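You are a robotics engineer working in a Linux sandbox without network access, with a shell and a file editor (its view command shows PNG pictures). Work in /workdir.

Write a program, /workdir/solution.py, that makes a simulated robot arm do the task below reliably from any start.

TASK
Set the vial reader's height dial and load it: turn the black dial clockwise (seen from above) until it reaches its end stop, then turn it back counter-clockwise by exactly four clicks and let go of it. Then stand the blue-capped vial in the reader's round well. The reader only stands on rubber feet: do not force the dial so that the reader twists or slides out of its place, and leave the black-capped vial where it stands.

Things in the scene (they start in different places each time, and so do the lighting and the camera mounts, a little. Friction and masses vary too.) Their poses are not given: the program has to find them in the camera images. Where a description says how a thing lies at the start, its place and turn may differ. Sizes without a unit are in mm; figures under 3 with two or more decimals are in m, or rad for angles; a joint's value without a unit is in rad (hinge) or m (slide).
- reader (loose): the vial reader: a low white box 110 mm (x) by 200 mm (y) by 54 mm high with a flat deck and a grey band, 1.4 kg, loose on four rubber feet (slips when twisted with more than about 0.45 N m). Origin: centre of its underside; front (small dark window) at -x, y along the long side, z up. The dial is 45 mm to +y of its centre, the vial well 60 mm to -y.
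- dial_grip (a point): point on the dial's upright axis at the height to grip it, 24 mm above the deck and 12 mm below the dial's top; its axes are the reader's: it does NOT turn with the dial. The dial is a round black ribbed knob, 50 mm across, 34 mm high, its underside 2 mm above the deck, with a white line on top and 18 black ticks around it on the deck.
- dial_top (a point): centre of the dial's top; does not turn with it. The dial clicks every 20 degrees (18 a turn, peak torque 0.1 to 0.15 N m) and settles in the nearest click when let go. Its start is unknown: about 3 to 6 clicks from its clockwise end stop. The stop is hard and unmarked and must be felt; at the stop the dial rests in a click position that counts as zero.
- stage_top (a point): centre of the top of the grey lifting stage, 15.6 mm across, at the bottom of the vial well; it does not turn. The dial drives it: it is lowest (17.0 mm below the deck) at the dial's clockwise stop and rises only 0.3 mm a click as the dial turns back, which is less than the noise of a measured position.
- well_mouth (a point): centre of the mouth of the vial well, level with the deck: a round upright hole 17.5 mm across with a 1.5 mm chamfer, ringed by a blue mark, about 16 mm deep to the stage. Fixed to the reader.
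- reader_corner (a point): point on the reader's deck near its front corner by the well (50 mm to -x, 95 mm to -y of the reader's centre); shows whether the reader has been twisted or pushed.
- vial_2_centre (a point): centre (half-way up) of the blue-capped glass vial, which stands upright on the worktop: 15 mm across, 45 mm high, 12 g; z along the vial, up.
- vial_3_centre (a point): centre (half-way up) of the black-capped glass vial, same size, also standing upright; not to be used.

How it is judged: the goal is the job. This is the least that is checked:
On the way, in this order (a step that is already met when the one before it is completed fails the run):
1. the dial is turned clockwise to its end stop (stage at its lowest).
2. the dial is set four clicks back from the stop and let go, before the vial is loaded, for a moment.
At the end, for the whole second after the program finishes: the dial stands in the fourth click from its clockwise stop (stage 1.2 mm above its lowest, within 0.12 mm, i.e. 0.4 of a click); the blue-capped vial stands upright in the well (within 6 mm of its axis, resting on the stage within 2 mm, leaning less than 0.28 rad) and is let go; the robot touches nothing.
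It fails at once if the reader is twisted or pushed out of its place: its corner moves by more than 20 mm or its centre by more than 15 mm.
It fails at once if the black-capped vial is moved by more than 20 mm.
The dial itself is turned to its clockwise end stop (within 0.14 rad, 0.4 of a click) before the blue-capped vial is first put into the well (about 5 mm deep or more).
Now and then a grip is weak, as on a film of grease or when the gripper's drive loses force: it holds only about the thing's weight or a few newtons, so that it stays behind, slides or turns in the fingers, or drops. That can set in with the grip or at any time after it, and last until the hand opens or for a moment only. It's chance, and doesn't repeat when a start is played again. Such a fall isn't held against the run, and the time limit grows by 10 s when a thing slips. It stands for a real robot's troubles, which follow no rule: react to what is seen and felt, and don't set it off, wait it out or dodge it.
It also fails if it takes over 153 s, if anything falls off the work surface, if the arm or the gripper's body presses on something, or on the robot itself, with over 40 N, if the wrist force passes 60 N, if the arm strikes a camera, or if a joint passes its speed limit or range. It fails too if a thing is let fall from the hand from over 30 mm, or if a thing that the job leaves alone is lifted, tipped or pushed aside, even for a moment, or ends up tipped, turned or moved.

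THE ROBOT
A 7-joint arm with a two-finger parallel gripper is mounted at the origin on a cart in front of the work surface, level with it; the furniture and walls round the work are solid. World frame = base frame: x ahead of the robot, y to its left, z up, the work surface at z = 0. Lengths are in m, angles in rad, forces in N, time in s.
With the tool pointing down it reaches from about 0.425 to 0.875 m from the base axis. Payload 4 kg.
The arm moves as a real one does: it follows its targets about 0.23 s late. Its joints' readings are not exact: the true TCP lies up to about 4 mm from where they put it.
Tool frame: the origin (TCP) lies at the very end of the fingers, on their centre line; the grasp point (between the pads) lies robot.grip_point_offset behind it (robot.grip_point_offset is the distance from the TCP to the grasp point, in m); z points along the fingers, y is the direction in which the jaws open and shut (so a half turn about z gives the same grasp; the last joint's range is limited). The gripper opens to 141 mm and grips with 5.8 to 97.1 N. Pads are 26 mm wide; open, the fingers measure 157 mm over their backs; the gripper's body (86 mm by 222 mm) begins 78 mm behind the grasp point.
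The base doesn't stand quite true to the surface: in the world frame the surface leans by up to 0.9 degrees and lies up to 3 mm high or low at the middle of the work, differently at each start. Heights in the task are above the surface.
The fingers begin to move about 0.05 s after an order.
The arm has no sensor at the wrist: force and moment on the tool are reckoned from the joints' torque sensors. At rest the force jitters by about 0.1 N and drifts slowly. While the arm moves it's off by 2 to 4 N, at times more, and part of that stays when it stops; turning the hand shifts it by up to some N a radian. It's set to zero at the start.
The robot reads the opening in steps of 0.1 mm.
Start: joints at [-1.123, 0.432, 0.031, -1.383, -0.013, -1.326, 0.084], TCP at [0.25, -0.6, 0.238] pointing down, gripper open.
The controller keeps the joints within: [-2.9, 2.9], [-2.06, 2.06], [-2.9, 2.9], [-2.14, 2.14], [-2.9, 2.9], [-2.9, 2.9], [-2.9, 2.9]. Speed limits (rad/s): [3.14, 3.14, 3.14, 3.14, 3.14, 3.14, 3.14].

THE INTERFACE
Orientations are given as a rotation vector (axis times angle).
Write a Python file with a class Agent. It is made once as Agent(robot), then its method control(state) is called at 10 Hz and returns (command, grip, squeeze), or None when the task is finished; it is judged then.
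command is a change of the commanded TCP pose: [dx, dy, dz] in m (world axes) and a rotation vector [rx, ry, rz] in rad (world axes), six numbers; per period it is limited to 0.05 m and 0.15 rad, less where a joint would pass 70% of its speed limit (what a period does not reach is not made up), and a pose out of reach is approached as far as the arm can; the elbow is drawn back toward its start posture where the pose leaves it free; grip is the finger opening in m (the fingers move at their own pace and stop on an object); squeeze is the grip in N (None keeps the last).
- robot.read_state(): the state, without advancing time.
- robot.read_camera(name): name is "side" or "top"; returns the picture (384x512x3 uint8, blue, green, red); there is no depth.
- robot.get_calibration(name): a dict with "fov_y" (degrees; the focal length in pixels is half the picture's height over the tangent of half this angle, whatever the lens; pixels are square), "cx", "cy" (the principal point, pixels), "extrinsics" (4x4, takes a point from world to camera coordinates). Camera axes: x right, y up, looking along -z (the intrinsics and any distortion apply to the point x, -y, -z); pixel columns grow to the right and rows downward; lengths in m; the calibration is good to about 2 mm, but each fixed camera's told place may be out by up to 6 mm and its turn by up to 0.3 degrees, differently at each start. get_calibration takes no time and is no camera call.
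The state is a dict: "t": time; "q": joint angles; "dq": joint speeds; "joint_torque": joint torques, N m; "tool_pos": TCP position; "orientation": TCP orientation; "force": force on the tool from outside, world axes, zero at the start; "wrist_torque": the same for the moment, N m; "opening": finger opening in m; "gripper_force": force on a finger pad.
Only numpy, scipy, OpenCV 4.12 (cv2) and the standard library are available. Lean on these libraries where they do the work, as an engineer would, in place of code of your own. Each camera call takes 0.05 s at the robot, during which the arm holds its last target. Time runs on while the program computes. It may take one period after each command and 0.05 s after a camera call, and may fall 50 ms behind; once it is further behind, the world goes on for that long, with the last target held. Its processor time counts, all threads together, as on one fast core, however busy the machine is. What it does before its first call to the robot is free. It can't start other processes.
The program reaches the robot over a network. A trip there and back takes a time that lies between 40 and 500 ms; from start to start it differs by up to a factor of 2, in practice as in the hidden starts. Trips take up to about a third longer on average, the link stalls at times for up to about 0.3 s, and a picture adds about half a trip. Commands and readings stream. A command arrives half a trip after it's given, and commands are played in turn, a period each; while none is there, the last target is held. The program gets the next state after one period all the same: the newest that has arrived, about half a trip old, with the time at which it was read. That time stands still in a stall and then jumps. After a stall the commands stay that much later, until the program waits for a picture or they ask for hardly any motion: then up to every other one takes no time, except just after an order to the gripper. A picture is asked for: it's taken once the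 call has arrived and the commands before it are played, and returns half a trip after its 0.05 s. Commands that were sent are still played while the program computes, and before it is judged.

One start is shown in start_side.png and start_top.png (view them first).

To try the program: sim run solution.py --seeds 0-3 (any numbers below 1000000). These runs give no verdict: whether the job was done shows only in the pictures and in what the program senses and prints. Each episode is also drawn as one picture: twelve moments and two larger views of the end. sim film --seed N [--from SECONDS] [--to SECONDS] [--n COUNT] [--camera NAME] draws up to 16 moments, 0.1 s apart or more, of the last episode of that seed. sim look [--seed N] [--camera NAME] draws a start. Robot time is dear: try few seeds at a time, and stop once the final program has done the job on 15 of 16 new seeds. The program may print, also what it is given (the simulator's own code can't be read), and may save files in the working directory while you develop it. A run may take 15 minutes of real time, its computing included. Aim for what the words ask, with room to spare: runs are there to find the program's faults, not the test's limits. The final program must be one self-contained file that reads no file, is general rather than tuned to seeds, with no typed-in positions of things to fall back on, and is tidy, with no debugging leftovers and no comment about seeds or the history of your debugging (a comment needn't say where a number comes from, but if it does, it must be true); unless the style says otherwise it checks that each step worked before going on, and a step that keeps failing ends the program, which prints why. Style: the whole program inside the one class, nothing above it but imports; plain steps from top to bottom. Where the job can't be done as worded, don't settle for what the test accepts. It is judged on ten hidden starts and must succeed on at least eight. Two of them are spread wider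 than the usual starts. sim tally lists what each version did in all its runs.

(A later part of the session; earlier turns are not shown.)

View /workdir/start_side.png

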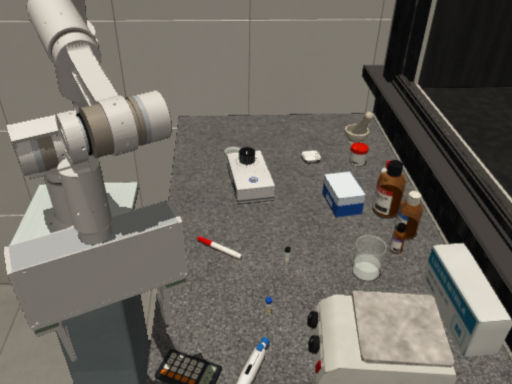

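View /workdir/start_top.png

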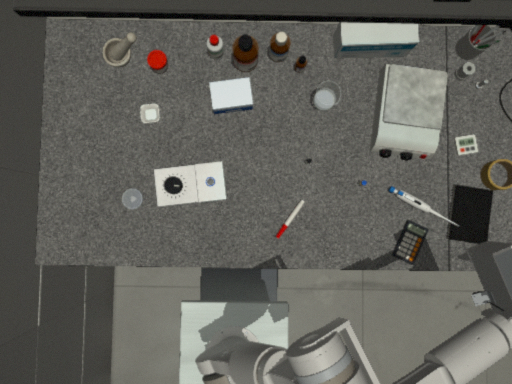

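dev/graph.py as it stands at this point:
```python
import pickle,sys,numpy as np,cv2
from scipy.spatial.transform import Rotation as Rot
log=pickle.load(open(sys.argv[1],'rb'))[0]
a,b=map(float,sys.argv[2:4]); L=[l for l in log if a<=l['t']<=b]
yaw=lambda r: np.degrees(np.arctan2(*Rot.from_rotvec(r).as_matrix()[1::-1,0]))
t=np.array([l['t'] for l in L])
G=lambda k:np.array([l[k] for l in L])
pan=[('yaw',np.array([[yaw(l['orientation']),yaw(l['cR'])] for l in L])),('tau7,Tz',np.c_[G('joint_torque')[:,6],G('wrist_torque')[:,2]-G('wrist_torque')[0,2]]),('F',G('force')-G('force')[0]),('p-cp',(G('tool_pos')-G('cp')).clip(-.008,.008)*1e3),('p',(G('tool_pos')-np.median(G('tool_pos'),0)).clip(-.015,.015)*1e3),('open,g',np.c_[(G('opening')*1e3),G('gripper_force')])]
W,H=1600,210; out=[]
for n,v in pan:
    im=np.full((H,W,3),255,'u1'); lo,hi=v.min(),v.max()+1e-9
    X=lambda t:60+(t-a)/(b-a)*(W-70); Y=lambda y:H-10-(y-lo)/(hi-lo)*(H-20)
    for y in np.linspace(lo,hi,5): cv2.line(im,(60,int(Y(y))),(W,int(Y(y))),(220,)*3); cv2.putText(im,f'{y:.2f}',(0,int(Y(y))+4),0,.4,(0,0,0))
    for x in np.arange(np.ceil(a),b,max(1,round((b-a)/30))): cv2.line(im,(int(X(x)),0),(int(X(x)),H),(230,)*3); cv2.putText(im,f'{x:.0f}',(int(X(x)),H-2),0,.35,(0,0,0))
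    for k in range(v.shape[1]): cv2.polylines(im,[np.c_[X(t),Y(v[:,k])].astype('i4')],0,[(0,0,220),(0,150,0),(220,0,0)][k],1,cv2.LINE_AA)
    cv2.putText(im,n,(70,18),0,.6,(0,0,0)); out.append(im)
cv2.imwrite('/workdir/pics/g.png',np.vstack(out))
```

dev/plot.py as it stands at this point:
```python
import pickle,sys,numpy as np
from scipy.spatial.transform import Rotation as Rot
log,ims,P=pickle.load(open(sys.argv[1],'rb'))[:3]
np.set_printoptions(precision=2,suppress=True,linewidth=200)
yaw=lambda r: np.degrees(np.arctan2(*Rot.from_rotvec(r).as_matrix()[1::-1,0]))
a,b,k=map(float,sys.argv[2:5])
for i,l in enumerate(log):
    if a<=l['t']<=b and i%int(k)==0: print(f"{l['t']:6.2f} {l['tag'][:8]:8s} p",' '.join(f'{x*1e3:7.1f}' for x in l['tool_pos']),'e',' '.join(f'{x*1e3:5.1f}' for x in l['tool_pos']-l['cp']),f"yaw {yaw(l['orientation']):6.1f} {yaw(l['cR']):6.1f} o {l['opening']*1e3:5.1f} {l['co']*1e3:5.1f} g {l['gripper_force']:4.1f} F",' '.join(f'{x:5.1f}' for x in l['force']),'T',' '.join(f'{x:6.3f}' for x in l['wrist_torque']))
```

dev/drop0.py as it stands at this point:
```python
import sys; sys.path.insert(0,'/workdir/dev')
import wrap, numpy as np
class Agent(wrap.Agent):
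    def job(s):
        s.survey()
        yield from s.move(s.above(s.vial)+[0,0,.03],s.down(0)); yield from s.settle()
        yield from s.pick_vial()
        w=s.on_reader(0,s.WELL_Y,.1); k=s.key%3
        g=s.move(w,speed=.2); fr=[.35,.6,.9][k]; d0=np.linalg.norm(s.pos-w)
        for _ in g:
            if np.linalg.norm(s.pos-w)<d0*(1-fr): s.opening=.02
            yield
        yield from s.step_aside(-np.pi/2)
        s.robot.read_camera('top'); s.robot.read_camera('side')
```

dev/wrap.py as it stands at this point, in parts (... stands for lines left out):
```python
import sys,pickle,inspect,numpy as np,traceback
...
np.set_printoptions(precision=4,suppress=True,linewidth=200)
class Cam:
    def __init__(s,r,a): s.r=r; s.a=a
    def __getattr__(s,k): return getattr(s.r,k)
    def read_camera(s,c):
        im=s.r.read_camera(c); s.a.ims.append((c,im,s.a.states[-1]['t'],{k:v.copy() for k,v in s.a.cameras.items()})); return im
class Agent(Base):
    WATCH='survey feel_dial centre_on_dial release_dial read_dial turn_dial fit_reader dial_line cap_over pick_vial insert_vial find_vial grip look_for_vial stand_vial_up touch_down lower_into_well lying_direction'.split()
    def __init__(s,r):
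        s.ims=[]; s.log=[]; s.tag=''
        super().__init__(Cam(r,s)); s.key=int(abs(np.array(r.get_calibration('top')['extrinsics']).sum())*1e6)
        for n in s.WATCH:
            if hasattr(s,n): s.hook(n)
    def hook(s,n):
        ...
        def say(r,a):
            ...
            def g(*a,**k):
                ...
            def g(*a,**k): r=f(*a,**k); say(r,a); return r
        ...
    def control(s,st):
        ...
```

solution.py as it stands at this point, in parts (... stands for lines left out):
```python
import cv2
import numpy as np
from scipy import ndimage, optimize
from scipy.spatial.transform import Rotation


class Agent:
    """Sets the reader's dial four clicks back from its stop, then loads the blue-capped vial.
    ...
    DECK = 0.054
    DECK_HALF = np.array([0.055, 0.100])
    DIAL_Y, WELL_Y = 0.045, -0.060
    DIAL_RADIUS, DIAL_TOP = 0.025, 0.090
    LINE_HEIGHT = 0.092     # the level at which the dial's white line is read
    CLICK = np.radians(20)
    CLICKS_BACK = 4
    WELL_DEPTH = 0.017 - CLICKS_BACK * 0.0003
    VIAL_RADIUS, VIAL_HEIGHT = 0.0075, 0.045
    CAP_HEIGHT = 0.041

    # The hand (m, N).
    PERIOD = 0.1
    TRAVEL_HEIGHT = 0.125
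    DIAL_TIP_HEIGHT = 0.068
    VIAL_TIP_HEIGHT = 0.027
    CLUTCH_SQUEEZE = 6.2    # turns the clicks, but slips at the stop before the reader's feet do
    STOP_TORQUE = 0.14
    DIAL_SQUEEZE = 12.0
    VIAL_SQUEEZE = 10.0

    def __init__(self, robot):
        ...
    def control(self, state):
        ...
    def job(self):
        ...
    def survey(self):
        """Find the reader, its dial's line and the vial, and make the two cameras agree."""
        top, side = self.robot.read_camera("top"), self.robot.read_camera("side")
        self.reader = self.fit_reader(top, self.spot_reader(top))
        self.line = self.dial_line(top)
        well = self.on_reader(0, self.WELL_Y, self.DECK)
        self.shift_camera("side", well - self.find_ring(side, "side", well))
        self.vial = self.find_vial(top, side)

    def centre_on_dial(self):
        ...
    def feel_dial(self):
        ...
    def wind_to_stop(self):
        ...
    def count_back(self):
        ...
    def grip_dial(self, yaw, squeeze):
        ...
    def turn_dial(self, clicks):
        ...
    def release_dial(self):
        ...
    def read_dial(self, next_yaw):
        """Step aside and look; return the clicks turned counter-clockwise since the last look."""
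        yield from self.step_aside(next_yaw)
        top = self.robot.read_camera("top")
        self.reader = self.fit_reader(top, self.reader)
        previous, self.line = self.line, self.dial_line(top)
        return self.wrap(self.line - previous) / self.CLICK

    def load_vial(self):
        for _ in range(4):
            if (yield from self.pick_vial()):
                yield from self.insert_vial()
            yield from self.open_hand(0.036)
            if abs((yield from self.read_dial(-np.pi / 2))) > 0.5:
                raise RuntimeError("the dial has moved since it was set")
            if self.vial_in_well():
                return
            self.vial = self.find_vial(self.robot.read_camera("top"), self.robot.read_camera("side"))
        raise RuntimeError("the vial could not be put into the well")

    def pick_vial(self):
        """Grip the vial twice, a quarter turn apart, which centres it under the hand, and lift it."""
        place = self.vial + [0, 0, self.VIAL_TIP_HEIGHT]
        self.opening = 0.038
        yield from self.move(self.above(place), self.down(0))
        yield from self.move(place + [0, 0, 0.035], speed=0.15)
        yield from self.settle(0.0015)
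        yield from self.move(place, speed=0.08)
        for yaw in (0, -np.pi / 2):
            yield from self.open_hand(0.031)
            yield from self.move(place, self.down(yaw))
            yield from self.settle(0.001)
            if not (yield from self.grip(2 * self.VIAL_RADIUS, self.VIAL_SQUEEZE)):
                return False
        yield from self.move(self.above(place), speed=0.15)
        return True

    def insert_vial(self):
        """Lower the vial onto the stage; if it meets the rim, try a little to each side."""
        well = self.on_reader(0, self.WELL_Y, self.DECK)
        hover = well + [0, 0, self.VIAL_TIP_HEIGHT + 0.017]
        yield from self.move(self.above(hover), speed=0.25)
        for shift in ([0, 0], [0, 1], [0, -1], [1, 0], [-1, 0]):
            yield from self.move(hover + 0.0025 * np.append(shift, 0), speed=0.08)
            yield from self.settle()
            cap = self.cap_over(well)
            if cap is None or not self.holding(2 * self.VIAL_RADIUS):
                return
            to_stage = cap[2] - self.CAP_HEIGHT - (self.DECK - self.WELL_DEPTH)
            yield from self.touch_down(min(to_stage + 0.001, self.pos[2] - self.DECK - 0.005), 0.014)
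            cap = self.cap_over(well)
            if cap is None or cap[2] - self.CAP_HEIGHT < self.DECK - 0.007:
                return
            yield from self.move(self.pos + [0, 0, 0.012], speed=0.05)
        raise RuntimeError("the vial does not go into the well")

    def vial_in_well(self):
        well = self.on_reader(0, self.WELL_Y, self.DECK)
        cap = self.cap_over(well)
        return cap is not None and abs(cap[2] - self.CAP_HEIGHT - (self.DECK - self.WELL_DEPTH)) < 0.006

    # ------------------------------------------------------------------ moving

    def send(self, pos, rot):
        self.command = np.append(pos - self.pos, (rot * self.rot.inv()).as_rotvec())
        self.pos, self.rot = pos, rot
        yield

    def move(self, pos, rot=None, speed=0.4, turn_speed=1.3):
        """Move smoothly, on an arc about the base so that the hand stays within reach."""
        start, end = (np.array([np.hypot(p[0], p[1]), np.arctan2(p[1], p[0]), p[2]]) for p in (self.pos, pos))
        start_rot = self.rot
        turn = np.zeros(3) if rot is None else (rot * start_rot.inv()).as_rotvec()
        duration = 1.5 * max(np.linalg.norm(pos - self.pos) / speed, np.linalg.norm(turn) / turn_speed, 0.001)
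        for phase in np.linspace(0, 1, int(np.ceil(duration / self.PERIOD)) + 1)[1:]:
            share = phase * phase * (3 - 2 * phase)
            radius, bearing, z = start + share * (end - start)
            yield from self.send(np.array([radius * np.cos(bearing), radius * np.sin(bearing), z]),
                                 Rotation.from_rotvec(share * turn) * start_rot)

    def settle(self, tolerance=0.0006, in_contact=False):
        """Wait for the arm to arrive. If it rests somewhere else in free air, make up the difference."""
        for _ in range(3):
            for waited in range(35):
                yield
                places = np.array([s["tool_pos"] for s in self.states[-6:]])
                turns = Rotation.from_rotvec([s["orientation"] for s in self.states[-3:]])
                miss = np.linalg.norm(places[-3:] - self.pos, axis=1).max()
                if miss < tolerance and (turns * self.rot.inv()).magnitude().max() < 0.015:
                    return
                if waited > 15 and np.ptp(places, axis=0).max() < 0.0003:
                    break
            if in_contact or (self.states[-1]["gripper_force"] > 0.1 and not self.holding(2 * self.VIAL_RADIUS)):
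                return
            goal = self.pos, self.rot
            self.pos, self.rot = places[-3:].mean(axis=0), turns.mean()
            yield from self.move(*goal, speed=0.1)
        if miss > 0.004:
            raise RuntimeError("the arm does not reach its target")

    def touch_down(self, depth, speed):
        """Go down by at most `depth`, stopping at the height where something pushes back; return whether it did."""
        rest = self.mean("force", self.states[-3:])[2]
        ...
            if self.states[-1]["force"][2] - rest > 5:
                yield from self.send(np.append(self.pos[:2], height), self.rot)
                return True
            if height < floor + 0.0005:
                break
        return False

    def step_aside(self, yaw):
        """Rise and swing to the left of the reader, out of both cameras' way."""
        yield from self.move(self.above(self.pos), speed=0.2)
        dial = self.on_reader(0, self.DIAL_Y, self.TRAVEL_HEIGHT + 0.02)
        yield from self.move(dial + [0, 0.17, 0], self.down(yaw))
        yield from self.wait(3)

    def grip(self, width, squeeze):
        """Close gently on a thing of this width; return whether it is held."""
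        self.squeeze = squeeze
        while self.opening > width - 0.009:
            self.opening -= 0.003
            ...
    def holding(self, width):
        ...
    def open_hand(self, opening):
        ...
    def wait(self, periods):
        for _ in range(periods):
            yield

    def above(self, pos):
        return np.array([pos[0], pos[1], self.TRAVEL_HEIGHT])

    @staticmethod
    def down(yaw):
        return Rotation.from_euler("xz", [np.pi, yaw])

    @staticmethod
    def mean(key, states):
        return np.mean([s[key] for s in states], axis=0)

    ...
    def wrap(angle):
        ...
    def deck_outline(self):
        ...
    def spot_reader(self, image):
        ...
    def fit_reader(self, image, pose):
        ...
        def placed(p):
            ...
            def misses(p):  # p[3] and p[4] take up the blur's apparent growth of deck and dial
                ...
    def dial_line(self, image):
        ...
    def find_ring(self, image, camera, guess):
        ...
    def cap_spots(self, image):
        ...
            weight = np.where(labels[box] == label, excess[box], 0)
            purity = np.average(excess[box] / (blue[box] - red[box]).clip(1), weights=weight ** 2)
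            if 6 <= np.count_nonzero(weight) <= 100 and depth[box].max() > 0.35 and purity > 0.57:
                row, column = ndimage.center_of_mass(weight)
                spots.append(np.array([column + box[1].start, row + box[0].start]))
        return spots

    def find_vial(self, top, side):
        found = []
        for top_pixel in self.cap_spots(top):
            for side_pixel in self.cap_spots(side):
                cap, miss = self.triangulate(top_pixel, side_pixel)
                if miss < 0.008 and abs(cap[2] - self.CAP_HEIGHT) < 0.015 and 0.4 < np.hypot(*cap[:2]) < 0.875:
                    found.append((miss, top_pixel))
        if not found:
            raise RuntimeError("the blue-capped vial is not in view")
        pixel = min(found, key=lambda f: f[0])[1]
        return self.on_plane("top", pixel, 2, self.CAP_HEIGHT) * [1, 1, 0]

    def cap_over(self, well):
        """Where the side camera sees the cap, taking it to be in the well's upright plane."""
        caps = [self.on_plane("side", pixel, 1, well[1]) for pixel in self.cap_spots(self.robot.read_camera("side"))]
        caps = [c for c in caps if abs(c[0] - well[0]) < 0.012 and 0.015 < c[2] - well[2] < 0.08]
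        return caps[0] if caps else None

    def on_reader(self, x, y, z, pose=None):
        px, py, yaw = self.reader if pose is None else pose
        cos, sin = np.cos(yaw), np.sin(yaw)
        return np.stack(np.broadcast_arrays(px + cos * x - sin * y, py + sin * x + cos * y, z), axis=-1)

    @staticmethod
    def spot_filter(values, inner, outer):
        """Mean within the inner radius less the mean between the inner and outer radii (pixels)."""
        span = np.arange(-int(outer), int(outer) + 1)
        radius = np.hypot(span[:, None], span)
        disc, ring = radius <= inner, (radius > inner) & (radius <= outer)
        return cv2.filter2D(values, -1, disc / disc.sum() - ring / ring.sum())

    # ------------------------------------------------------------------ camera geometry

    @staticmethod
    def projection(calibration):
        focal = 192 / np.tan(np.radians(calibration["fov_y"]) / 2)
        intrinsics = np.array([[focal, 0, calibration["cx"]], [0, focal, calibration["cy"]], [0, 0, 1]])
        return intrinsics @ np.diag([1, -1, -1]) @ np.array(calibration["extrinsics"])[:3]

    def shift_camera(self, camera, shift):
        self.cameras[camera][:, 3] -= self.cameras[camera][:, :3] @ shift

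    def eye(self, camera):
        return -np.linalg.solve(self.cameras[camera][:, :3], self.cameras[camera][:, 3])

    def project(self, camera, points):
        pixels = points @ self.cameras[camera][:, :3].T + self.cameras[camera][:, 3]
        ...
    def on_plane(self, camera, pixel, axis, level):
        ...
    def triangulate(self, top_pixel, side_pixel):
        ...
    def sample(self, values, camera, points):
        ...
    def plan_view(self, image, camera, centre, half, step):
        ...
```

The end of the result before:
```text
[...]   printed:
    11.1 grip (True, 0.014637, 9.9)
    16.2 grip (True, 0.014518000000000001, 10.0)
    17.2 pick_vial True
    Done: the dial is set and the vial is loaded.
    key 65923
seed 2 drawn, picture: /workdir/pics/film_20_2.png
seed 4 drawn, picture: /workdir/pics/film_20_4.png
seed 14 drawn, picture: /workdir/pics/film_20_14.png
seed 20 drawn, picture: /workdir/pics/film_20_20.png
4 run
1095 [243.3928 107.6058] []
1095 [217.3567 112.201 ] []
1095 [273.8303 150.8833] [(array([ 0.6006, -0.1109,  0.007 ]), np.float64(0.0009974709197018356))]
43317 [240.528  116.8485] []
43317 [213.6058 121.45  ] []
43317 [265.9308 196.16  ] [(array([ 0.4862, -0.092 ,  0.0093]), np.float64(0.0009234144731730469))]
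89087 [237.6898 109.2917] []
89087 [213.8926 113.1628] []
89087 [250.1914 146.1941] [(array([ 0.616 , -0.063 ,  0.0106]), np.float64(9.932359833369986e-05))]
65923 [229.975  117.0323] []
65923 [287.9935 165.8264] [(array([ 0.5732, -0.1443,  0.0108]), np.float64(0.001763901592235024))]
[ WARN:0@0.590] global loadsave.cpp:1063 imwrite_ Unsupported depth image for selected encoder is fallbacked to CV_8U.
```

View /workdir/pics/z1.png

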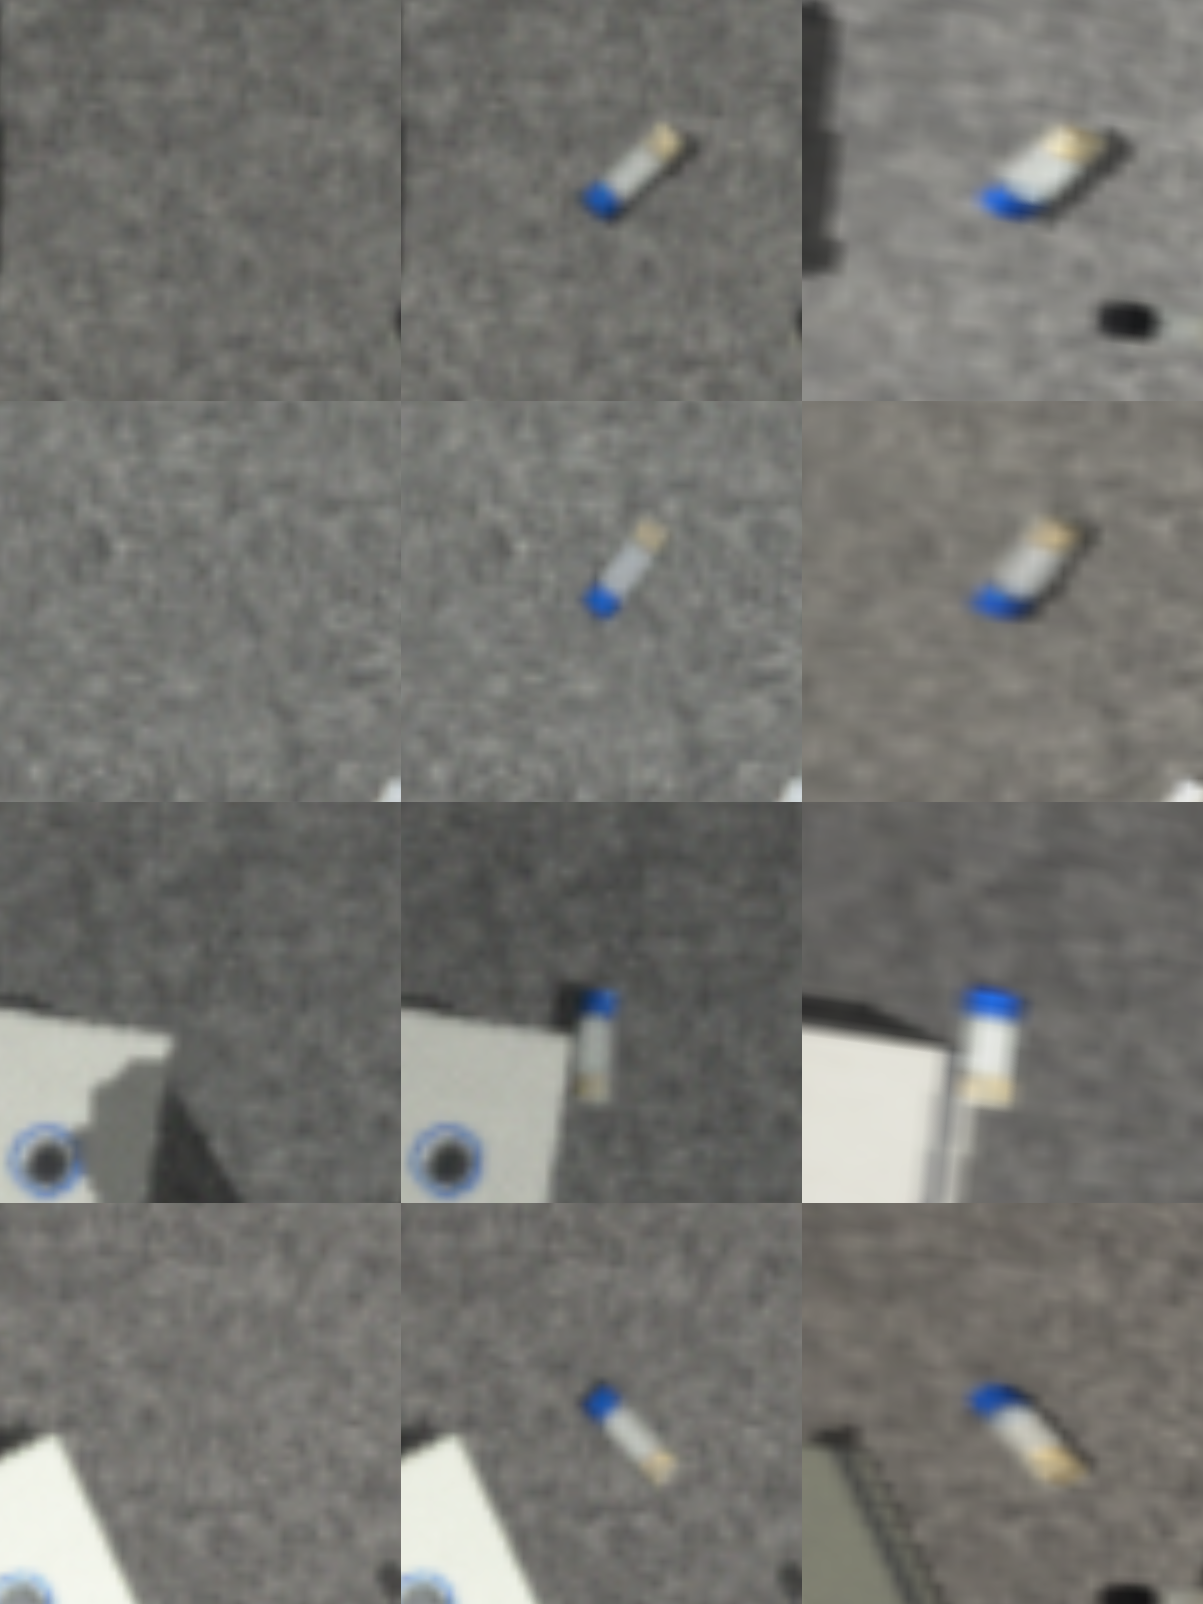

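```bash
cd /workdir; python3 - <<'E'
s=open('solution.py').read()
def between(a,b,new):
    global s
    i=s.index(a); j=s.index(b,i); s=s[:i]+new+s[j:]
s=s.replace("VIAL_TIP_HEIGHT = 0.027","VIAL_TIP_HEIGHT = 0.026")
s=s.replace("        self.vial = self.find_vial(top, side)\n\n    def centre","        self.vial, self.fallen_heading = self.find_vial(top, side)\n\n    def centre")
between('    def load_vial','    def insert_vial','''    def load_vial(self):
        """Put the vial into the well and look; if it stayed behind or fell, go on from where it is."""
        for _ in range(5):
            if self.fallen_heading is not None:
                if (yield from self.pick_fallen_vial()):
                    yield from self.stand_vial_on_dial()
            elif (yield from self.pick_vial()):
                yield from self.insert_vial()
            yield from self.open_hand(0.036)
            yield from self.step_aside(-np.pi / 2)
            top, side = self.robot.read_camera("top"), self.robot.read_camera("side")
            self.reader = self.fit_reader(top, self.reader)
            self.vial, self.fallen_heading = self.find_vial(top, side)
            if np.linalg.norm(self.vial - self.on_reader(0, self.WELL_Y, self.DECK - self.WELL_DEPTH)) < 0.008:
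                if abs(self.wrap(self.dial_line(top) - self.line)) > self.CLICK / 2:
                    raise RuntimeError("the dial has moved since it was set")
                return
        raise RuntimeError("the vial could not be put into the well")

    def pick_vial(self):
        """Grip the standing vial twice, a quarter turn apart, which centres it under the hand, and lift it."""
        place = self.vial + [0, 0, self.VIAL_TIP_HEIGHT]
        self.opening = 0.038
        yield from self.move(self.above(place), self.down(0))
        yield from self.move(place + [0, 0, 0.035], speed=0.15)
        yield from self.settle(0.0015)
        yield from self.move(place, speed=0.08)
        for yaw in (0, -np.pi / 2):
            yield from self.open_hand(0.031)
            yield from self.move(place, self.down(yaw))
            yield from self.settle(0.001)
            if not (yield from self.grip(2 * self.VIAL_RADIUS, self.VIAL_SQUEEZE)):
                return False
        yield from self.move(self.above(place), speed=0.15)
        return True

''')
between('    def insert_vial','    # ------------------------------------------------------------------ moving','''    def insert_vial(self):
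        """Lower the vial onto the stage; if it meets the rim, try a little to each side."""
        well = self.on_reader(0, self.WELL_Y, self.DECK)
        hover = well + [0, 0, self.VIAL_TIP_HEIGHT + 0.019]
        yield from self.move(np.append(well[:2], self.pos[2]), speed=0.25)
        for shift in ([0, 0], [0, 1], [0, -1], [1, 0], [-1, 0]):
            yield from self.move(hover + 0.0025 * np.append(shift, 0), speed=0.08)
            yield from self.settle()
            clearance = self.height_over_deck(well)
            if not self.holding(2 * self.VIAL_RADIUS):
                return
            if clearance is None:
                raise RuntimeError("the vial in the hand cannot be seen over the well")
            yield from self.touch_down(min(clearance + self.WELL_DEPTH + 0.001, self.pos[2] - self.DECK - 0.004), 0.014)
            clearance = self.height_over_deck(well)
            if not self.holding(2 * self.VIAL_RADIUS) or (clearance is not None and clearance < -0.007):
                return
            yield from self.move(self.pos + [0, 0, 0.012], speed=0.05)
        raise RuntimeError("the vial does not go into the well")

    def pick_fallen_vial(self):
        """Grip the lying vial from above near its cap, with the cap towards the tool's -x."""
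        along = np.array([np.cos(self.fallen_heading), np.sin(self.fallen_heading), 0])
        place = self.vial + 0.008 * along
        bearing = np.arctan2(place[1], place[0])
        yaw = bearing + np.clip(self.wrap(self.fallen_heading - bearing), -2.6, 2.6)
        corners = place + self.down(yaw).apply([[x, y, 0] for x in (-0.014, 0, 0.014) for y in (-0.024, 0.024)])
        if not 0.42 < np.hypot(*place[:2]) < 0.86 or max(map(self.support, corners)) > place[2]:
            raise RuntimeError("the fallen vial lies where the fingers cannot get round it")
        self.opening = 0.03
        yield from self.move(self.above(place), self.down(yaw / 2 - np.pi / 4), turn_speed=1.6)
        yield from self.move(self.above(place), self.down(yaw), turn_speed=1.6)
        yield from self.move(place + [0, 0, 0.03], speed=0.15)
        yield from self.settle(0.0015)
        yield from self.move(place + [0, 0, 0.011], speed=0.06)
        yield from self.settle(0.001)
        if not (yield from self.touch_down(0.022, 0.006)):
            raise RuntimeError("the fingers did not find the surface under the fallen vial")
        yield from self.move(self.pos + [0, 0, 0.002])
        held = yield from self.grip(2 * self.VIAL_RADIUS, self.VIAL_SQUEEZE)
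        yield from self.move(self.above(place), speed=0.15)
        yield from self.move(self.pos, self.down(bearing + np.clip(yaw - bearing, -0.6, 2.0)), turn_speed=1.6)
        return held

    def stand_vial_on_dial(self):
        """Swing the hand almost level and stand the vial on the dial, the one flat place high enough for that."""
        place = self.on_reader(0, self.DIAL_Y, self.DIAL_TOP + self.CAP_HEIGHT - 0.008)
        yaw = np.arctan2(place[1], place[0]) + 2.0
        level = self.down(yaw, tilt=1.45)
        place = place + level.apply([0, 0, 0.0055])
        yield from self.move(place + [0, 0, 0.07], self.down(yaw), turn_speed=1.6)
        yield from self.move(place + [0, 0, 0.05], level, turn_speed=0.9)
        yield from self.move(place + [0, 0, 0.013], speed=0.08)
        yield from self.settle(0.0015)
        if self.holding(2 * self.VIAL_RADIUS) and not (yield from self.touch_down(0.026, 0.012)):
            raise RuntimeError("the vial did not meet the dial's top")
        yield from self.open_hand(0.05)
        yield from self.move(self.pos + [0, 0, 0.06], speed=0.15)
        yield from self.move(self.pos, self.down(yaw), turn_speed=0.9)

''')
between('    def step_aside','    def grip(','''    def step_aside(self, yaw):
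        """Rise and swing to the left of the reader, out of both cameras' way."""
        yield from self.move(np.append(self.pos[:2], max(self.pos[2], self.TRAVEL_HEIGHT)), speed=0.2)
        yield from self.move(self.on_reader(0, self.DIAL_Y, 0.15) + [0, 0.17, 0], self.down(yaw))
        yield from self.wait(3)

''')
s=s.replace("return np.array([pos[0], pos[1], self.TRAVEL_HEIGHT])","return np.append(pos[:2], max(self.TRAVEL_HEIGHT, pos[2] + 0.04))")
s=s.replace('''    def down(yaw):
        return Rotation.from_euler("xz", [np.pi, yaw])''','''    def down(yaw, tilt=0.0):
        return Rotation.from_euler("xyz", [np.pi, tilt, yaw])''')
s=s.replace("            yield from self.step_aside(-np.pi / 2)\n","            yield from self.step_aside(0)\n")
s=s.replace("self.down(yaw / 2 - np.pi / 4)","self.down(yaw / 2)")
between('    def find_vial','    def on_reader','''    def find_vial(self, top, side):
        """The place under the blue cap, on whatever carries the vial, and, if it lies, its heading from the cap."""
        well = self.on_reader(0, self.WELL_Y, self.DECK)
        found = []
        for top_pixel, side_pixel in itertools.product(self.cap_spots(top), self.cap_spots(side)):
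            cap, miss = self.triangulate(top_pixel, side_pixel)
            base = self.support(cap)
            poses = [(base, self.CAP_HEIGHT), (base, self.VIAL_RADIUS)]
            if np.linalg.norm((cap - well)[:2]) < 0.008:
                poses.append((self.DECK - self.WELL_DEPTH, self.CAP_HEIGHT))
            base, height = min(poses, key=lambda pose: abs(sum(pose) - cap[2]))
            if miss < 0.008 and abs(base + height - cap[2]) < 0.014 and 0.35 < np.hypot(*cap[:2]) < 0.875:
                found.append((miss, self.on_plane("top", top_pixel, 2, base + height), height))
        if not found:
            raise RuntimeError("the blue-capped vial is not in view")
        _, cap, height = min(found, key=lambda candidate: candidate[0])
        return cap - [0, 0, height], self.lying_heading(top, cap) if height == self.VIAL_RADIUS else None

    def lying_heading(self, image, cap):
        """Direction from the lying vial's cap to the amber liquid at its other end."""
        angles, radii = np.meshgrid(np.radians(np.arange(360)), np.arange(0.029, 0.039, 0.001))
        points = cap + np.stack([radii * np.cos(angles), radii * np.sin(angles), 0 * radii], axis=-1)
        blue, green, red = np.moveaxis(self.sample(image, "top", points), 2, 0)
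        amber = ((np.minimum(red, green) - blue) / (blue + green + red + 60)).mean(axis=0)
        return np.radians(ndimage.gaussian_filter1d(amber, 7, mode="wrap").argmax())

    def height_over_deck(self, well):
        """Height over the deck of the foot of the vial held above or in the well, as the side camera sees it."""
        for pixel in self.cap_spots(self.robot.read_camera("side")):
            x, _, z = self.on_plane("side", pixel, 1, well[1]) - well
            if abs(x) < 0.012 and 0.015 < z < 0.08:
                return z - self.CAP_HEIGHT
        return None

    def support(self, point):
        """Height of what is under a point: the dial, the deck or the worktop."""
        local = Rotation.from_euler("z", -self.reader[2]).apply(point - self.on_reader(0, 0, 0))[:2]
        if np.linalg.norm(local - [0, self.DIAL_Y]) < self.DIAL_RADIUS:
            return self.DIAL_TOP
        return self.DECK if np.all(np.abs(local) < self.DECK_HALF) else 0.0

''')
s=s.replace("import cv2\n","import itertools\n\nimport cv2\n",1)
s=s.replace("TRAVEL_HEIGHT = 0.125","TRAVEL_HEIGHT = 0.115")
open('solution.py','w').write(s)
E
sed -i "s/cap_over pick_vial/height_over_deck pick_fallen_vial stand_vial_on_dial pick_vial/" dev/wrap.py
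cat > dev/drop1.py <<'E'
import sys; sys.path.insert(0,'/workdir/dev')
import wrap, numpy as np
class Agent(wrap.Agent):
    dropped=False
    def job(s):
        s.survey()
        yield from s.centre_on_dial()
        yield from s.step_aside(0)
        yield from s.load_vial()
    def control(s,st):
        r=super().control(st)
        if r is None or s.dropped is True: return r
        if s.tag=='insert_vial':
            w=s.on_reader(0,s.WELL_Y,0); fr=[.35,.5,.93][s.key%3]
            if np.linalg.norm((s.pos-w)[:2])<np.linalg.norm((s.vial-w)[:2])*(1-fr):
                s.dropped+=.25
                if s.dropped>=1: s.dropped=True
                return r[0],.02,r[2]
        return r
E
sim run dev/drop1.py --seeds 2,14 | grep -v "^    0.0"
```

```text
seed 2: ran (104.76 s, 0.07 s of it while the program computed)
  peaks (forces smoothed over 0.04 s; joint_speed as a share of its limit): {'wrist_N': 20.9, 'joint_speed': 0.44}
  printed:
    15.3 feel_dial [0.6287 0.1412 0.068 ]
    23.4 feel_dial [0.6213 0.1412 0.068 ]
    23.4 centre_on_dial [0.6214 0.0962 0.0039]
    32.9 grip (True, 0.014518000000000001, 9.9)
    38.2 grip (True, 0.014518000000000001, 9.9)
    39.1 pick_vial True
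    42.6 height_over_deck None
    42.6 insert_vial None
    46.4 fit_reader [0.6215 0.0962 0.0037]
    46.4 find_vial (array([ 0.6818, -0.1278,  0.    ]), np.float64(3.8920842319473548))
    57.8 touch_down True
    58.9 grip (True, 0.014756, 14.6)
    61.5 pick_fallen_vial True
    72.4 touch_down True
    76.3 stand_vial_on_dial None
    79.9 fit_reader [0.6215 0.0962 0.0033]
    79.9 find_vial (array([0.6193, 0.149 , 0.09  ]), None)
    86.3 grip (True, 0.014518000000000001, 10.0)
    91.2 grip (True, 0.014518000000000001, 10.0)
    91.6 pick_vial True
    94.5 height_over_deck 0.017489837028869387
    98.3 touch_down False
    98.3 height_over_deck -0.017165953466577594
    98.3 insert_vial None
    102.1 fit_reader [0.6215 0.0962 0.0039]
    102.1 find_vial (array([0.6221, 0.0358, 0.0382]), None)
    Done: the dial is set and the vial is loaded.
    key 1095
seed 14: ran (104.77 s, 0.06 s of it while the program computed)
  peaks (forces smoothed over 0.04 s; joint_speed as a share of its limit): {'wrist_N': 26.72, 'joint_speed': 0.68}
  printed:
    14.1 feel_dial [0.4429 0.0189 0.068 ]
    24.0 feel_dial [0.4429 0.0189 0.068 ]
    24.0 centre_on_dial [ 0.4619 -0.0219  0.4361]
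    33.3 grip (True, 0.014518000000000001, 10.0)
    38.4 grip (True, 0.014518000000000001, 10.0)
    39.3 pick_vial True
    42.7 height_over_deck None
    42.7 insert_vial None
    46.6 fit_reader [ 0.4619 -0.0219  0.4361]
    46.6 find_vial (array([ 0.5557, -0.1682,  0.    ]), np.float64(4.328416544945937))
    57.1 touch_down True
    58.3 grip (True, 0.014637, 11.6)
    60.5 pick_fallen_vial True
    71.6 touch_down True
    75.6 stand_vial_on_dial None
    79.1 fit_reader [ 0.4619 -0.0219  0.4376]
    79.1 find_vial (array([0.4397, 0.0289, 0.09  ]), None)
    85.5 grip (True, 0.014399, 10.0)
    90.4 grip (True, 0.014399, 10.0)
    90.9 pick_vial True
    94.2 height_over_deck 0.010886791169901072
    97.8 touch_down False
    97.8 height_over_deck -0.018187253355879368
    97.8 insert_vial None
    101.8 fit_reader [ 0.4619 -0.0219  0.4369]
    101.8 find_vial (array([ 0.487 , -0.0781,  0.0382]), None)
    Done: the dial is set and the vial is loaded.
    key 65923
seed 2 drawn, picture: /workdir/pics/film_22_2.png
seed 14 drawn, picture: /workdir/pics/film_22_14.png
2 run
```

```bash
cd /workdir; sim film --seed 14 --from 53 --to 92 --n 16; python3 dev/graph.py data/r_65923.pkl 46 100; python3 - <<'E'
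import pickle,numpy as np
np.set_printoptions(precision=2,suppress=True)
for k in (1095,65923):
    log=pickle.load(open(f'/workdir/data/r_{k}.pkl','rb'))[0]; q=np.array([l['q'] for l in log]); print(q.min(0),q.max(0))
E
```

View /workdir/pics/g.png

```text
picture: /workdir/pics/part_0_14.png
[-1.12  0.35 -0.41 -1.94 -1.32 -1.42 -1.92] [ 1.12  0.99  0.57 -1.32  0.21 -0.91  2.28]
[-1.12  0.02 -1.19 -2.14 -0.58 -1.32 -2.09] [ 1.71  1.52  0.32 -1.39  0.3  -0.7   1.7 ]
```

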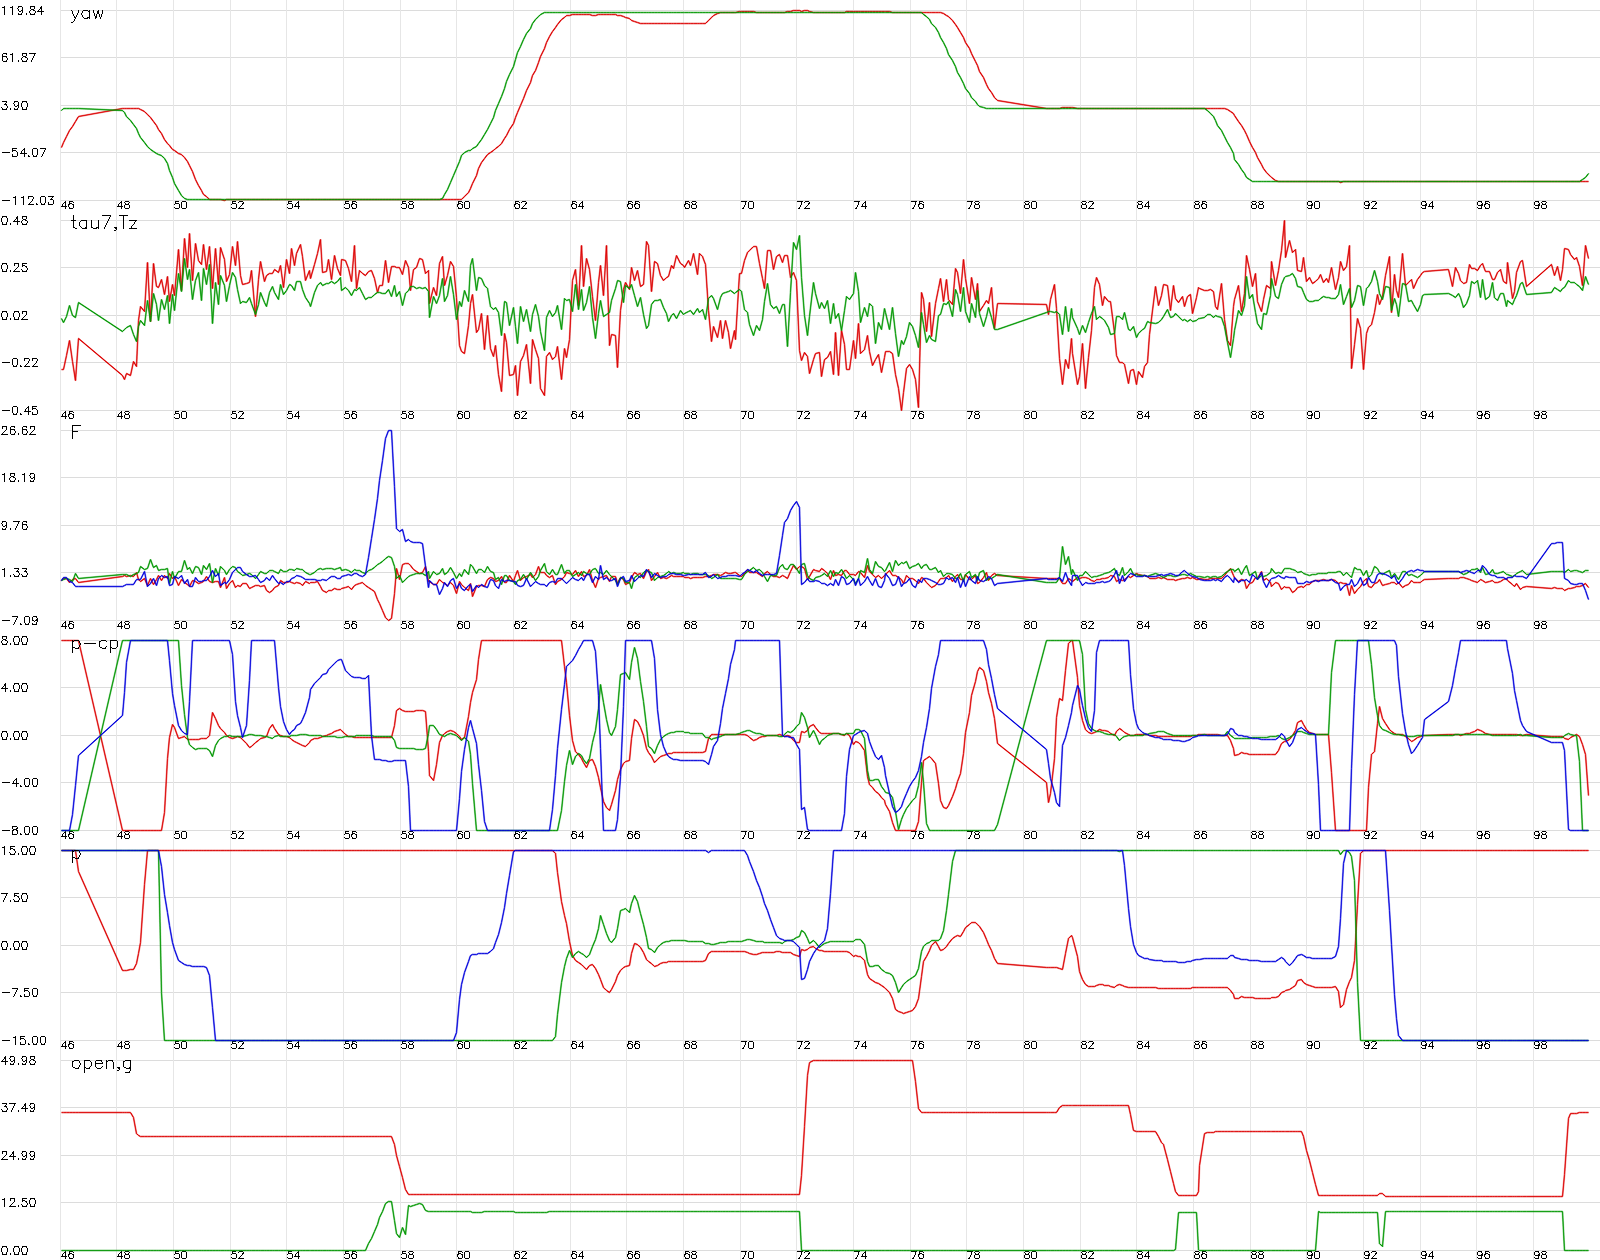

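View /workdir/pics/part_0_14.png

```bash
cd /workdir; python3 dev/plot.py data/r_65923.pkl 90.5 100 2; python3 - <<'E'
import pickle,numpy as np
np.set_printoptions(precision=2,suppress=True)
log=pickle.load(open(f'/workdir/data/r_65923.pkl','rb'))[0]
for l in log[::5]:
    if 60<l['t']<79: print(round(l['t'],1),l['q'])
E
```

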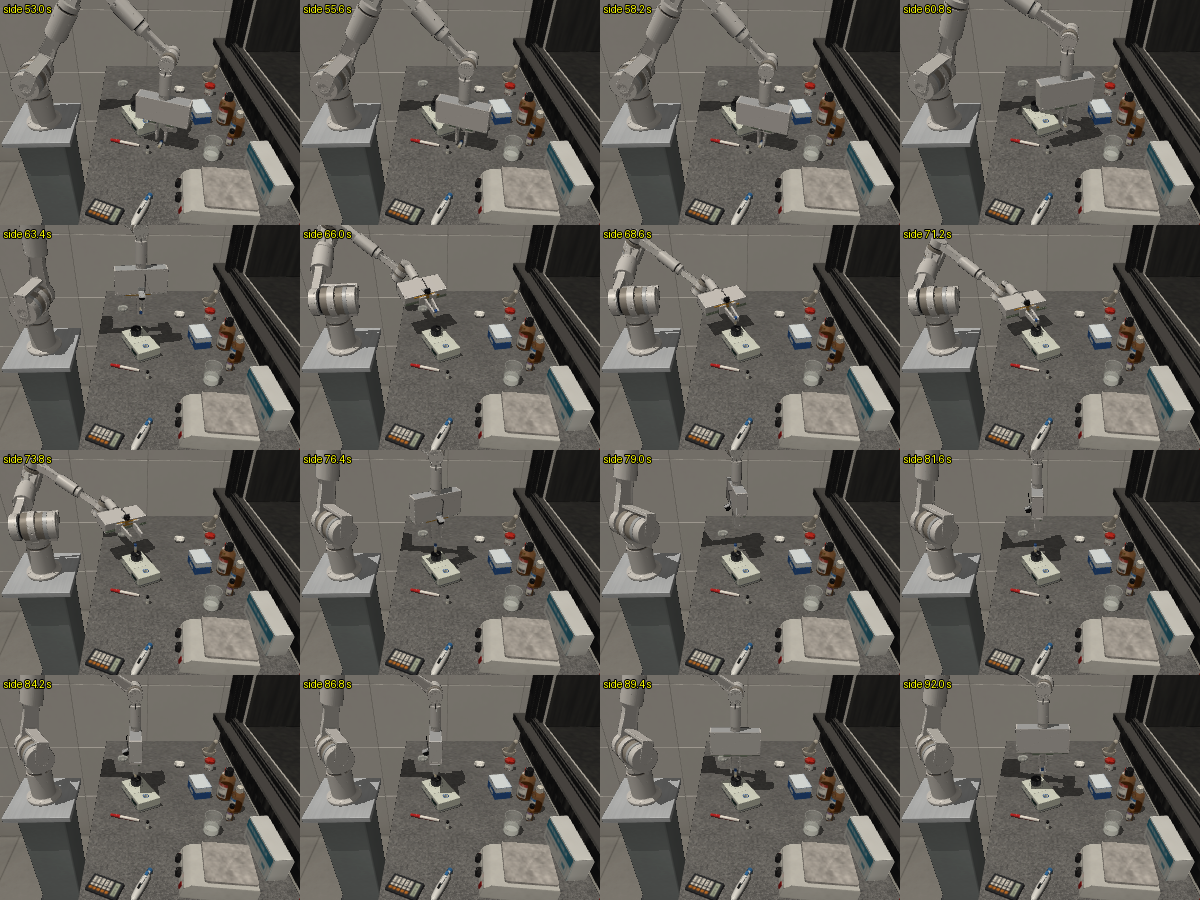

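```text
 90.71 pick_via p   439.8    28.9   116.0 e   0.0   0.0 -35.8 yaw  -90.0  -90.0 o  14.4   4.0 g 10.0 F   0.2   0.6  -0.6 T -0.033  0.050  0.048
 90.89 insert_v p   439.8    28.9   116.0 e  -3.2   5.2 -40.0 yaw  -90.0  -90.0 o  14.4   4.0 g 10.0 F   0.4   0.7  -0.4 T -0.020  0.062  0.040
 91.11 insert_v p   439.1    28.6   118.0 e -22.1  38.4 -38.0 yaw  -90.0  -90.0 o  14.4   4.0 g 10.0 F  -0.3   0.8  -1.0 T -0.008  0.003  0.061
 91.30 insert_v p   437.0    28.5   131.0 e -42.8  82.2 -25.0 yaw  -90.1  -90.0 o  14.4   4.0 g 10.0 F  -0.3   0.0  -1.6 T -0.049  0.130  0.010
 91.50 insert_v p   440.7    28.2   148.0 e -46.6 104.5  -8.0 yaw  -90.0  -90.0 o  14.4   4.0 g 10.0 F  -2.5   0.0  -1.3 T -0.064  0.094  0.091
 91.68 insert_v p   444.0    23.7   154.5 e -43.3 100.0   3.4 yaw  -89.5  -90.0 o  14.4   4.0 g 10.0 F  -2.0   1.5  -1.5 T  0.129  0.145  0.032
 91.89 insert_v p   460.9    -8.1   157.7 e -26.4  68.2  18.8 yaw  -89.5  -90.0 o  14.4   4.0 g 10.0 F  -0.8   1.2   0.1 T  0.015 -0.056  0.099
 92.10 insert_v p   479.1   -48.9   158.2 e  -8.2  27.4  34.6 yaw  -89.6  -90.0 o  14.4   4.0 g 10.0 F   0.7   1.0  -1.0 T -0.048  0.020  0.093
 92.30 insert_v p   485.7   -70.3   157.2 e  -1.6   5.9  47.8 yaw  -90.0  -90.0 o  14.4   4.0 g 10.0 F  -1.0   0.3  -0.9 T -0.150  0.052  0.125
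 92.50 insert_v p   488.3   -74.6   151.9 e   1.0   1.6  51.6 yaw  -89.9  -90.0 o  14.4   4.0 g 10.0 F  -0.1   1.3   0.6 T -0.041 -0.014  0.123
 92.69 insert_v p   488.7   -75.8   139.8 e   1.4   0.5  40.8 yaw  -89.9  -90.0 o  14.9   4.0 g  1.0 F  -0.6   0.3   0.7 T  0.020 -0.096  0.039
 92.91 insert_v p   487.8   -76.1   123.6 e   0.5   0.2  24.6 yaw  -89.9  -90.0 o  14.0   4.0 g 10.0 F  -0.3   1.1   0.3 T -0.034 -0.058  0.094
 93.11 insert_v p   487.4   -76.2   110.4 e   0.1   0.1  11.4 yaw  -90.0  -90.0 o  14.0   4.0 g 10.0 F  -0.1   0.6   0.3 T -0.011 -0.062  0.039
 93.25 insert_v p   487.3   -76.3   104.0 e   0.0   0.0   5.0 yaw  -90.0  -90.0 o  14.0   4.0 g 10.0 F  -0.1  -0.5  -1.0 T  0.013  0.071 -0.047
 93.50 insert_v p   487.2   -76.3    99.3 e  -0.1  -0.1   0.3 yaw  -90.0  -90.0 o  14.0   4.0 g 10.0 F  -0.7   0.9   0.8 T -0.009 -0.126  0.110
 93.69 insert_v p   486.8   -76.4    97.4 e  -0.5  -0.1  -1.6 yaw  -90.0  -90.0 o  14.0   4.0 g 10.0 F   0.1   0.4   1.2 T  0.063 -0.137  0.033
 93.90 insert_v p   487.0   -76.4    98.1 e  -0.2  -0.1  -0.9 yaw  -90.0  -90.0 o  14.0   4.0 g 10.0 F  -0.2  -0.2   1.4 T  0.074 -0.146 -0.020
 94.10 insert_v p   487.2   -76.3    98.8 e  -0.1  -0.0  -0.2 yaw  -90.0  -90.0 o  14.0   4.0 g 10.0 F   0.2   0.5   1.3 T  0.017 -0.112  0.057
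 95.00 touch_do p   487.3   -76.3    99.0 e   0.0  -0.0   2.8 yaw  -90.0  -90.0 o  14.0   4.0 g 10.0 F   0.6   0.9   1.1 T  0.006 -0.114  0.066
 95.24 touch_do p   487.3   -76.3    99.0 e   0.0   0.0   5.6 yaw  -90.0  -90.0 o  14.0   4.0 g 10.0 F   0.5   0.8   1.0 T  0.027 -0.074  0.048
 95.44 touch_do p   487.3   -76.3    99.0 e  -0.0   0.0   8.4 yaw  -90.0  -90.0 o  14.0   4.0 g 10.0 F   0.7   0.7   1.0 T  0.008 -0.071  0.046
 95.62 touch_do p   487.4   -76.3    98.2 e   0.1   0.0  10.4 yaw  -90.0  -90.0 o  14.0   4.0 g 10.0 F   0.6   0.6   1.2 T  0.036 -0.105  0.016
 95.81 touch_do p   487.5   -76.2    96.8 e   0.2   0.0  11.8 yaw  -90.0  -90.0 o  14.0   4.0 g 10.0 F   0.2   1.3   0.9 T -0.010 -0.100  0.124
 96.03 touch_do p   487.8   -76.2    94.7 e   0.5   0.1  12.5 yaw  -90.0  -90.0 o  14.0   4.0 g 10.0 F  -0.1   1.4   1.3 T -0.006 -0.100  0.128
 96.20 touch_do p   487.6   -76.2    92.0 e   0.3   0.0  12.6 yaw  -90.0  -90.0 o  14.0   4.0 g 10.0 F   0.2   1.5   2.1 T  0.019 -0.194  0.133
 96.44 touch_do p   487.4   -76.3    88.0 e   0.1   0.0  11.4 yaw  -90.0  -90.0 o  14.0   4.0 g 10.0 F  -0.0   0.5   0.5 T  0.002 -0.058  0.053
 96.64 touch_do p   487.3   -76.3    85.0 e   0.0  -0.0  11.2 yaw  -90.0  -90.0 o  14.0   4.0 g 10.0 F  -0.2   0.5   0.3 T  0.015 -0.057  0.046
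 96.83 touch_do p   487.3   -76.3    82.3 e   0.0  -0.0  11.0 yaw  -90.0  -90.0 o  14.0   4.0 g 10.0 F   0.1   0.7   0.0 T -0.024 -0.006  0.066
 97.05 touch_do p   487.3   -76.3    79.3 e   0.0  -0.0   7.9 yaw  -90.0  -90.0 o  14.0   4.0 g 10.0 F   0.6   0.2  -0.3 T -0.005  0.059  0.001
 97.25 touch_do p   487.3   -76.3    76.5 e   0.0  -0.0   5.1 yaw  -90.0  -90.0 o  14.0   4.0 g 10.0 F  -0.5  -0.1  -0.0 T  0.013 -0.035  0.014
 97.41 touch_do p   487.3   -76.3    74.3 e   0.0  -0.0   2.9 yaw  -90.0  -90.0 o  14.0   4.0 g 10.0 F  -0.3   0.4   0.3 T  0.011 -0.078  0.054
 97.62 touch_do p   487.3   -76.3    72.1 e  -0.0  -0.0   0.8 yaw  -90.0  -90.0 o  14.0   4.0 g 10.0 F  -1.0   1.0   0.2 T -0.029 -0.068  0.119
 98.65          p   487.1   -76.5    70.7 e  -0.2  -0.2  -0.6 yaw  -90.0  -90.0 o  14.0  36.0 g 10.0 F  -1.1   0.8   6.0 T  0.057  0.009  0.072
 98.84          p   487.1   -76.5    70.7 e  -0.2  -0.2  -0.7 yaw  -90.0  -90.0 o  14.0  36.0 g 10.0 F  -1.1   0.9   6.2 T  0.025  0.021  0.087
 99.02          p   487.1   -76.5    70.7 e  -0.2  -0.2  -0.7 yaw  -90.0  -90.0 o  14.0  36.0 g 10.0 F  -1.2   0.9   6.2 T  0.032  0.000  0.089
 99.24          p   486.9   -76.2    70.2 e  -0.4   0.1  -7.9 yaw  -90.0  -90.0 o  34.6  36.0 g  0.0 F  -1.2   1.2  -0.4 T -0.051 -0.023  0.131
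 99.44          p   487.3   -76.3    70.9 e  -0.0  -0.0 -37.2 yaw  -90.0  -90.0 o  35.9  36.0 g  0.0 F  -1.0   1.0  -1.3 T -0.074  0.087  0.120
 99.63          p   487.4   -76.3    71.2 e  -0.2  -2.2 -44.1 yaw  -90.0  -89.3 o  36.1  36.0 g  0.0 F  -0.8   0.9  -1.1 T -0.056  0.070  0.099
 99.84          p   487.4   -76.3    72.2 e  -1.6 -18.4 -45.1 yaw  -90.0  -84.0 o  36.1  36.0 g  0.0 F  -0.3   1.1  -2.2 T -0.105  0.078  0.147
60.5 [-0.22  0.41 -0.   -1.72  0.   -1.01  1.47]
61.0 [-0.31  0.39  0.11 -1.74 -0.05 -1.01  0.88]
61.5 [-0.32  0.37  0.13 -1.76 -0.06 -1.01  0.65]
62.0 [-0.31  0.31  0.19 -1.81 -0.07 -1.02  0.23]
62.5 [-0.29  0.23  0.27 -1.88 -0.07 -1.03 -0.37]
63.0 [-0.25  0.14  0.31 -1.94 -0.05 -1.06 -1.02]
63.5 [-0.18  0.08  0.31 -1.97 -0.03 -1.09 -1.59]
64.0 [-0.1   0.05  0.26 -1.99 -0.02 -1.1  -1.82]
64.5 [ 0.04  0.03  0.23 -2.06 -0.19 -1.04 -1.62]
65.0 [ 0.72  0.11 -0.21 -2.13 -0.54 -1.   -1.17]
65.5 [ 1.51  0.65 -0.95 -2.14 -0.44 -0.83 -1.04]
66.0 [ 1.68  1.18 -1.11 -2.13 -0.24 -0.72 -1.06]
66.5 [ 1.7   1.37 -1.11 -2.13 -0.22 -0.72 -0.98]
67.0 [ 1.69  1.42 -1.07 -2.13 -0.2  -0.7  -0.95]
67.5 [ 1.68  1.43 -1.06 -2.12 -0.19 -0.7  -0.94]
68.0 [ 1.68  1.44 -1.05 -2.12 -0.19 -0.7  -0.94]
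68.5 [ 1.68  1.44 -1.05 -2.12 -0.19 -0.7  -0.94]
69.0 [ 1.69  1.47 -1.05 -2.12 -0.21 -0.7  -0.94]
69.5 [ 1.69  1.48 -1.05 -2.12 -0.21 -0.71 -0.94]
70.0 [ 1.69  1.48 -1.04 -2.12 -0.21 -0.71 -0.94]
70.5 [ 1.69  1.49 -1.04 -2.12 -0.21 -0.71 -0.93]
71.0 [ 1.69  1.5  -1.03 -2.11 -0.2  -0.71 -0.93]
71.5 [ 1.69  1.51 -1.02 -2.11 -0.2  -0.7  -0.92]
72.0 [ 1.69  1.52 -1.02 -2.11 -0.21 -0.71 -0.91]
72.5 [ 1.68  1.51 -1.02 -2.11 -0.19 -0.7  -0.93]
73.0 [ 1.69  1.51 -1.02 -2.11 -0.2  -0.7  -0.93]
73.5 [ 1.7   1.47 -1.09 -2.12 -0.2  -0.71 -1.  ]
74.0 [ 1.71  1.42 -1.14 -2.13 -0.19 -0.71 -1.07]
74.5 [ 1.68  1.17 -1.18 -2.13 -0.15 -0.7  -1.23]
75.0 [ 1.59  0.75 -1.19 -2.08 -0.11 -0.77 -1.46]
75.5 [ 1.29  0.4  -1.05 -1.98  0.01 -0.91 -1.76]
76.0 [ 0.91  0.3  -0.84 -1.89  0.18 -1.05 -2.04]
76.5 [ 0.76  0.27 -0.72 -1.86  0.2  -1.08 -2.08]
77.0 [ 0.7   0.25 -0.64 -1.87  0.17 -1.08 -2.05]
77.5 [ 0.69  0.24 -0.6  -1.87  0.15 -1.07 -1.84]
78.0 [ 0.76  0.26 -0.59 -1.87  0.17 -1.06 -1.3 ]
78.5 [ 0.87  0.3  -0.61 -1.85  0.2  -1.05 -0.61]
79.0 [ 0.96  0.34 -0.62 -1.83  0.23 -1.04  0.03]
```

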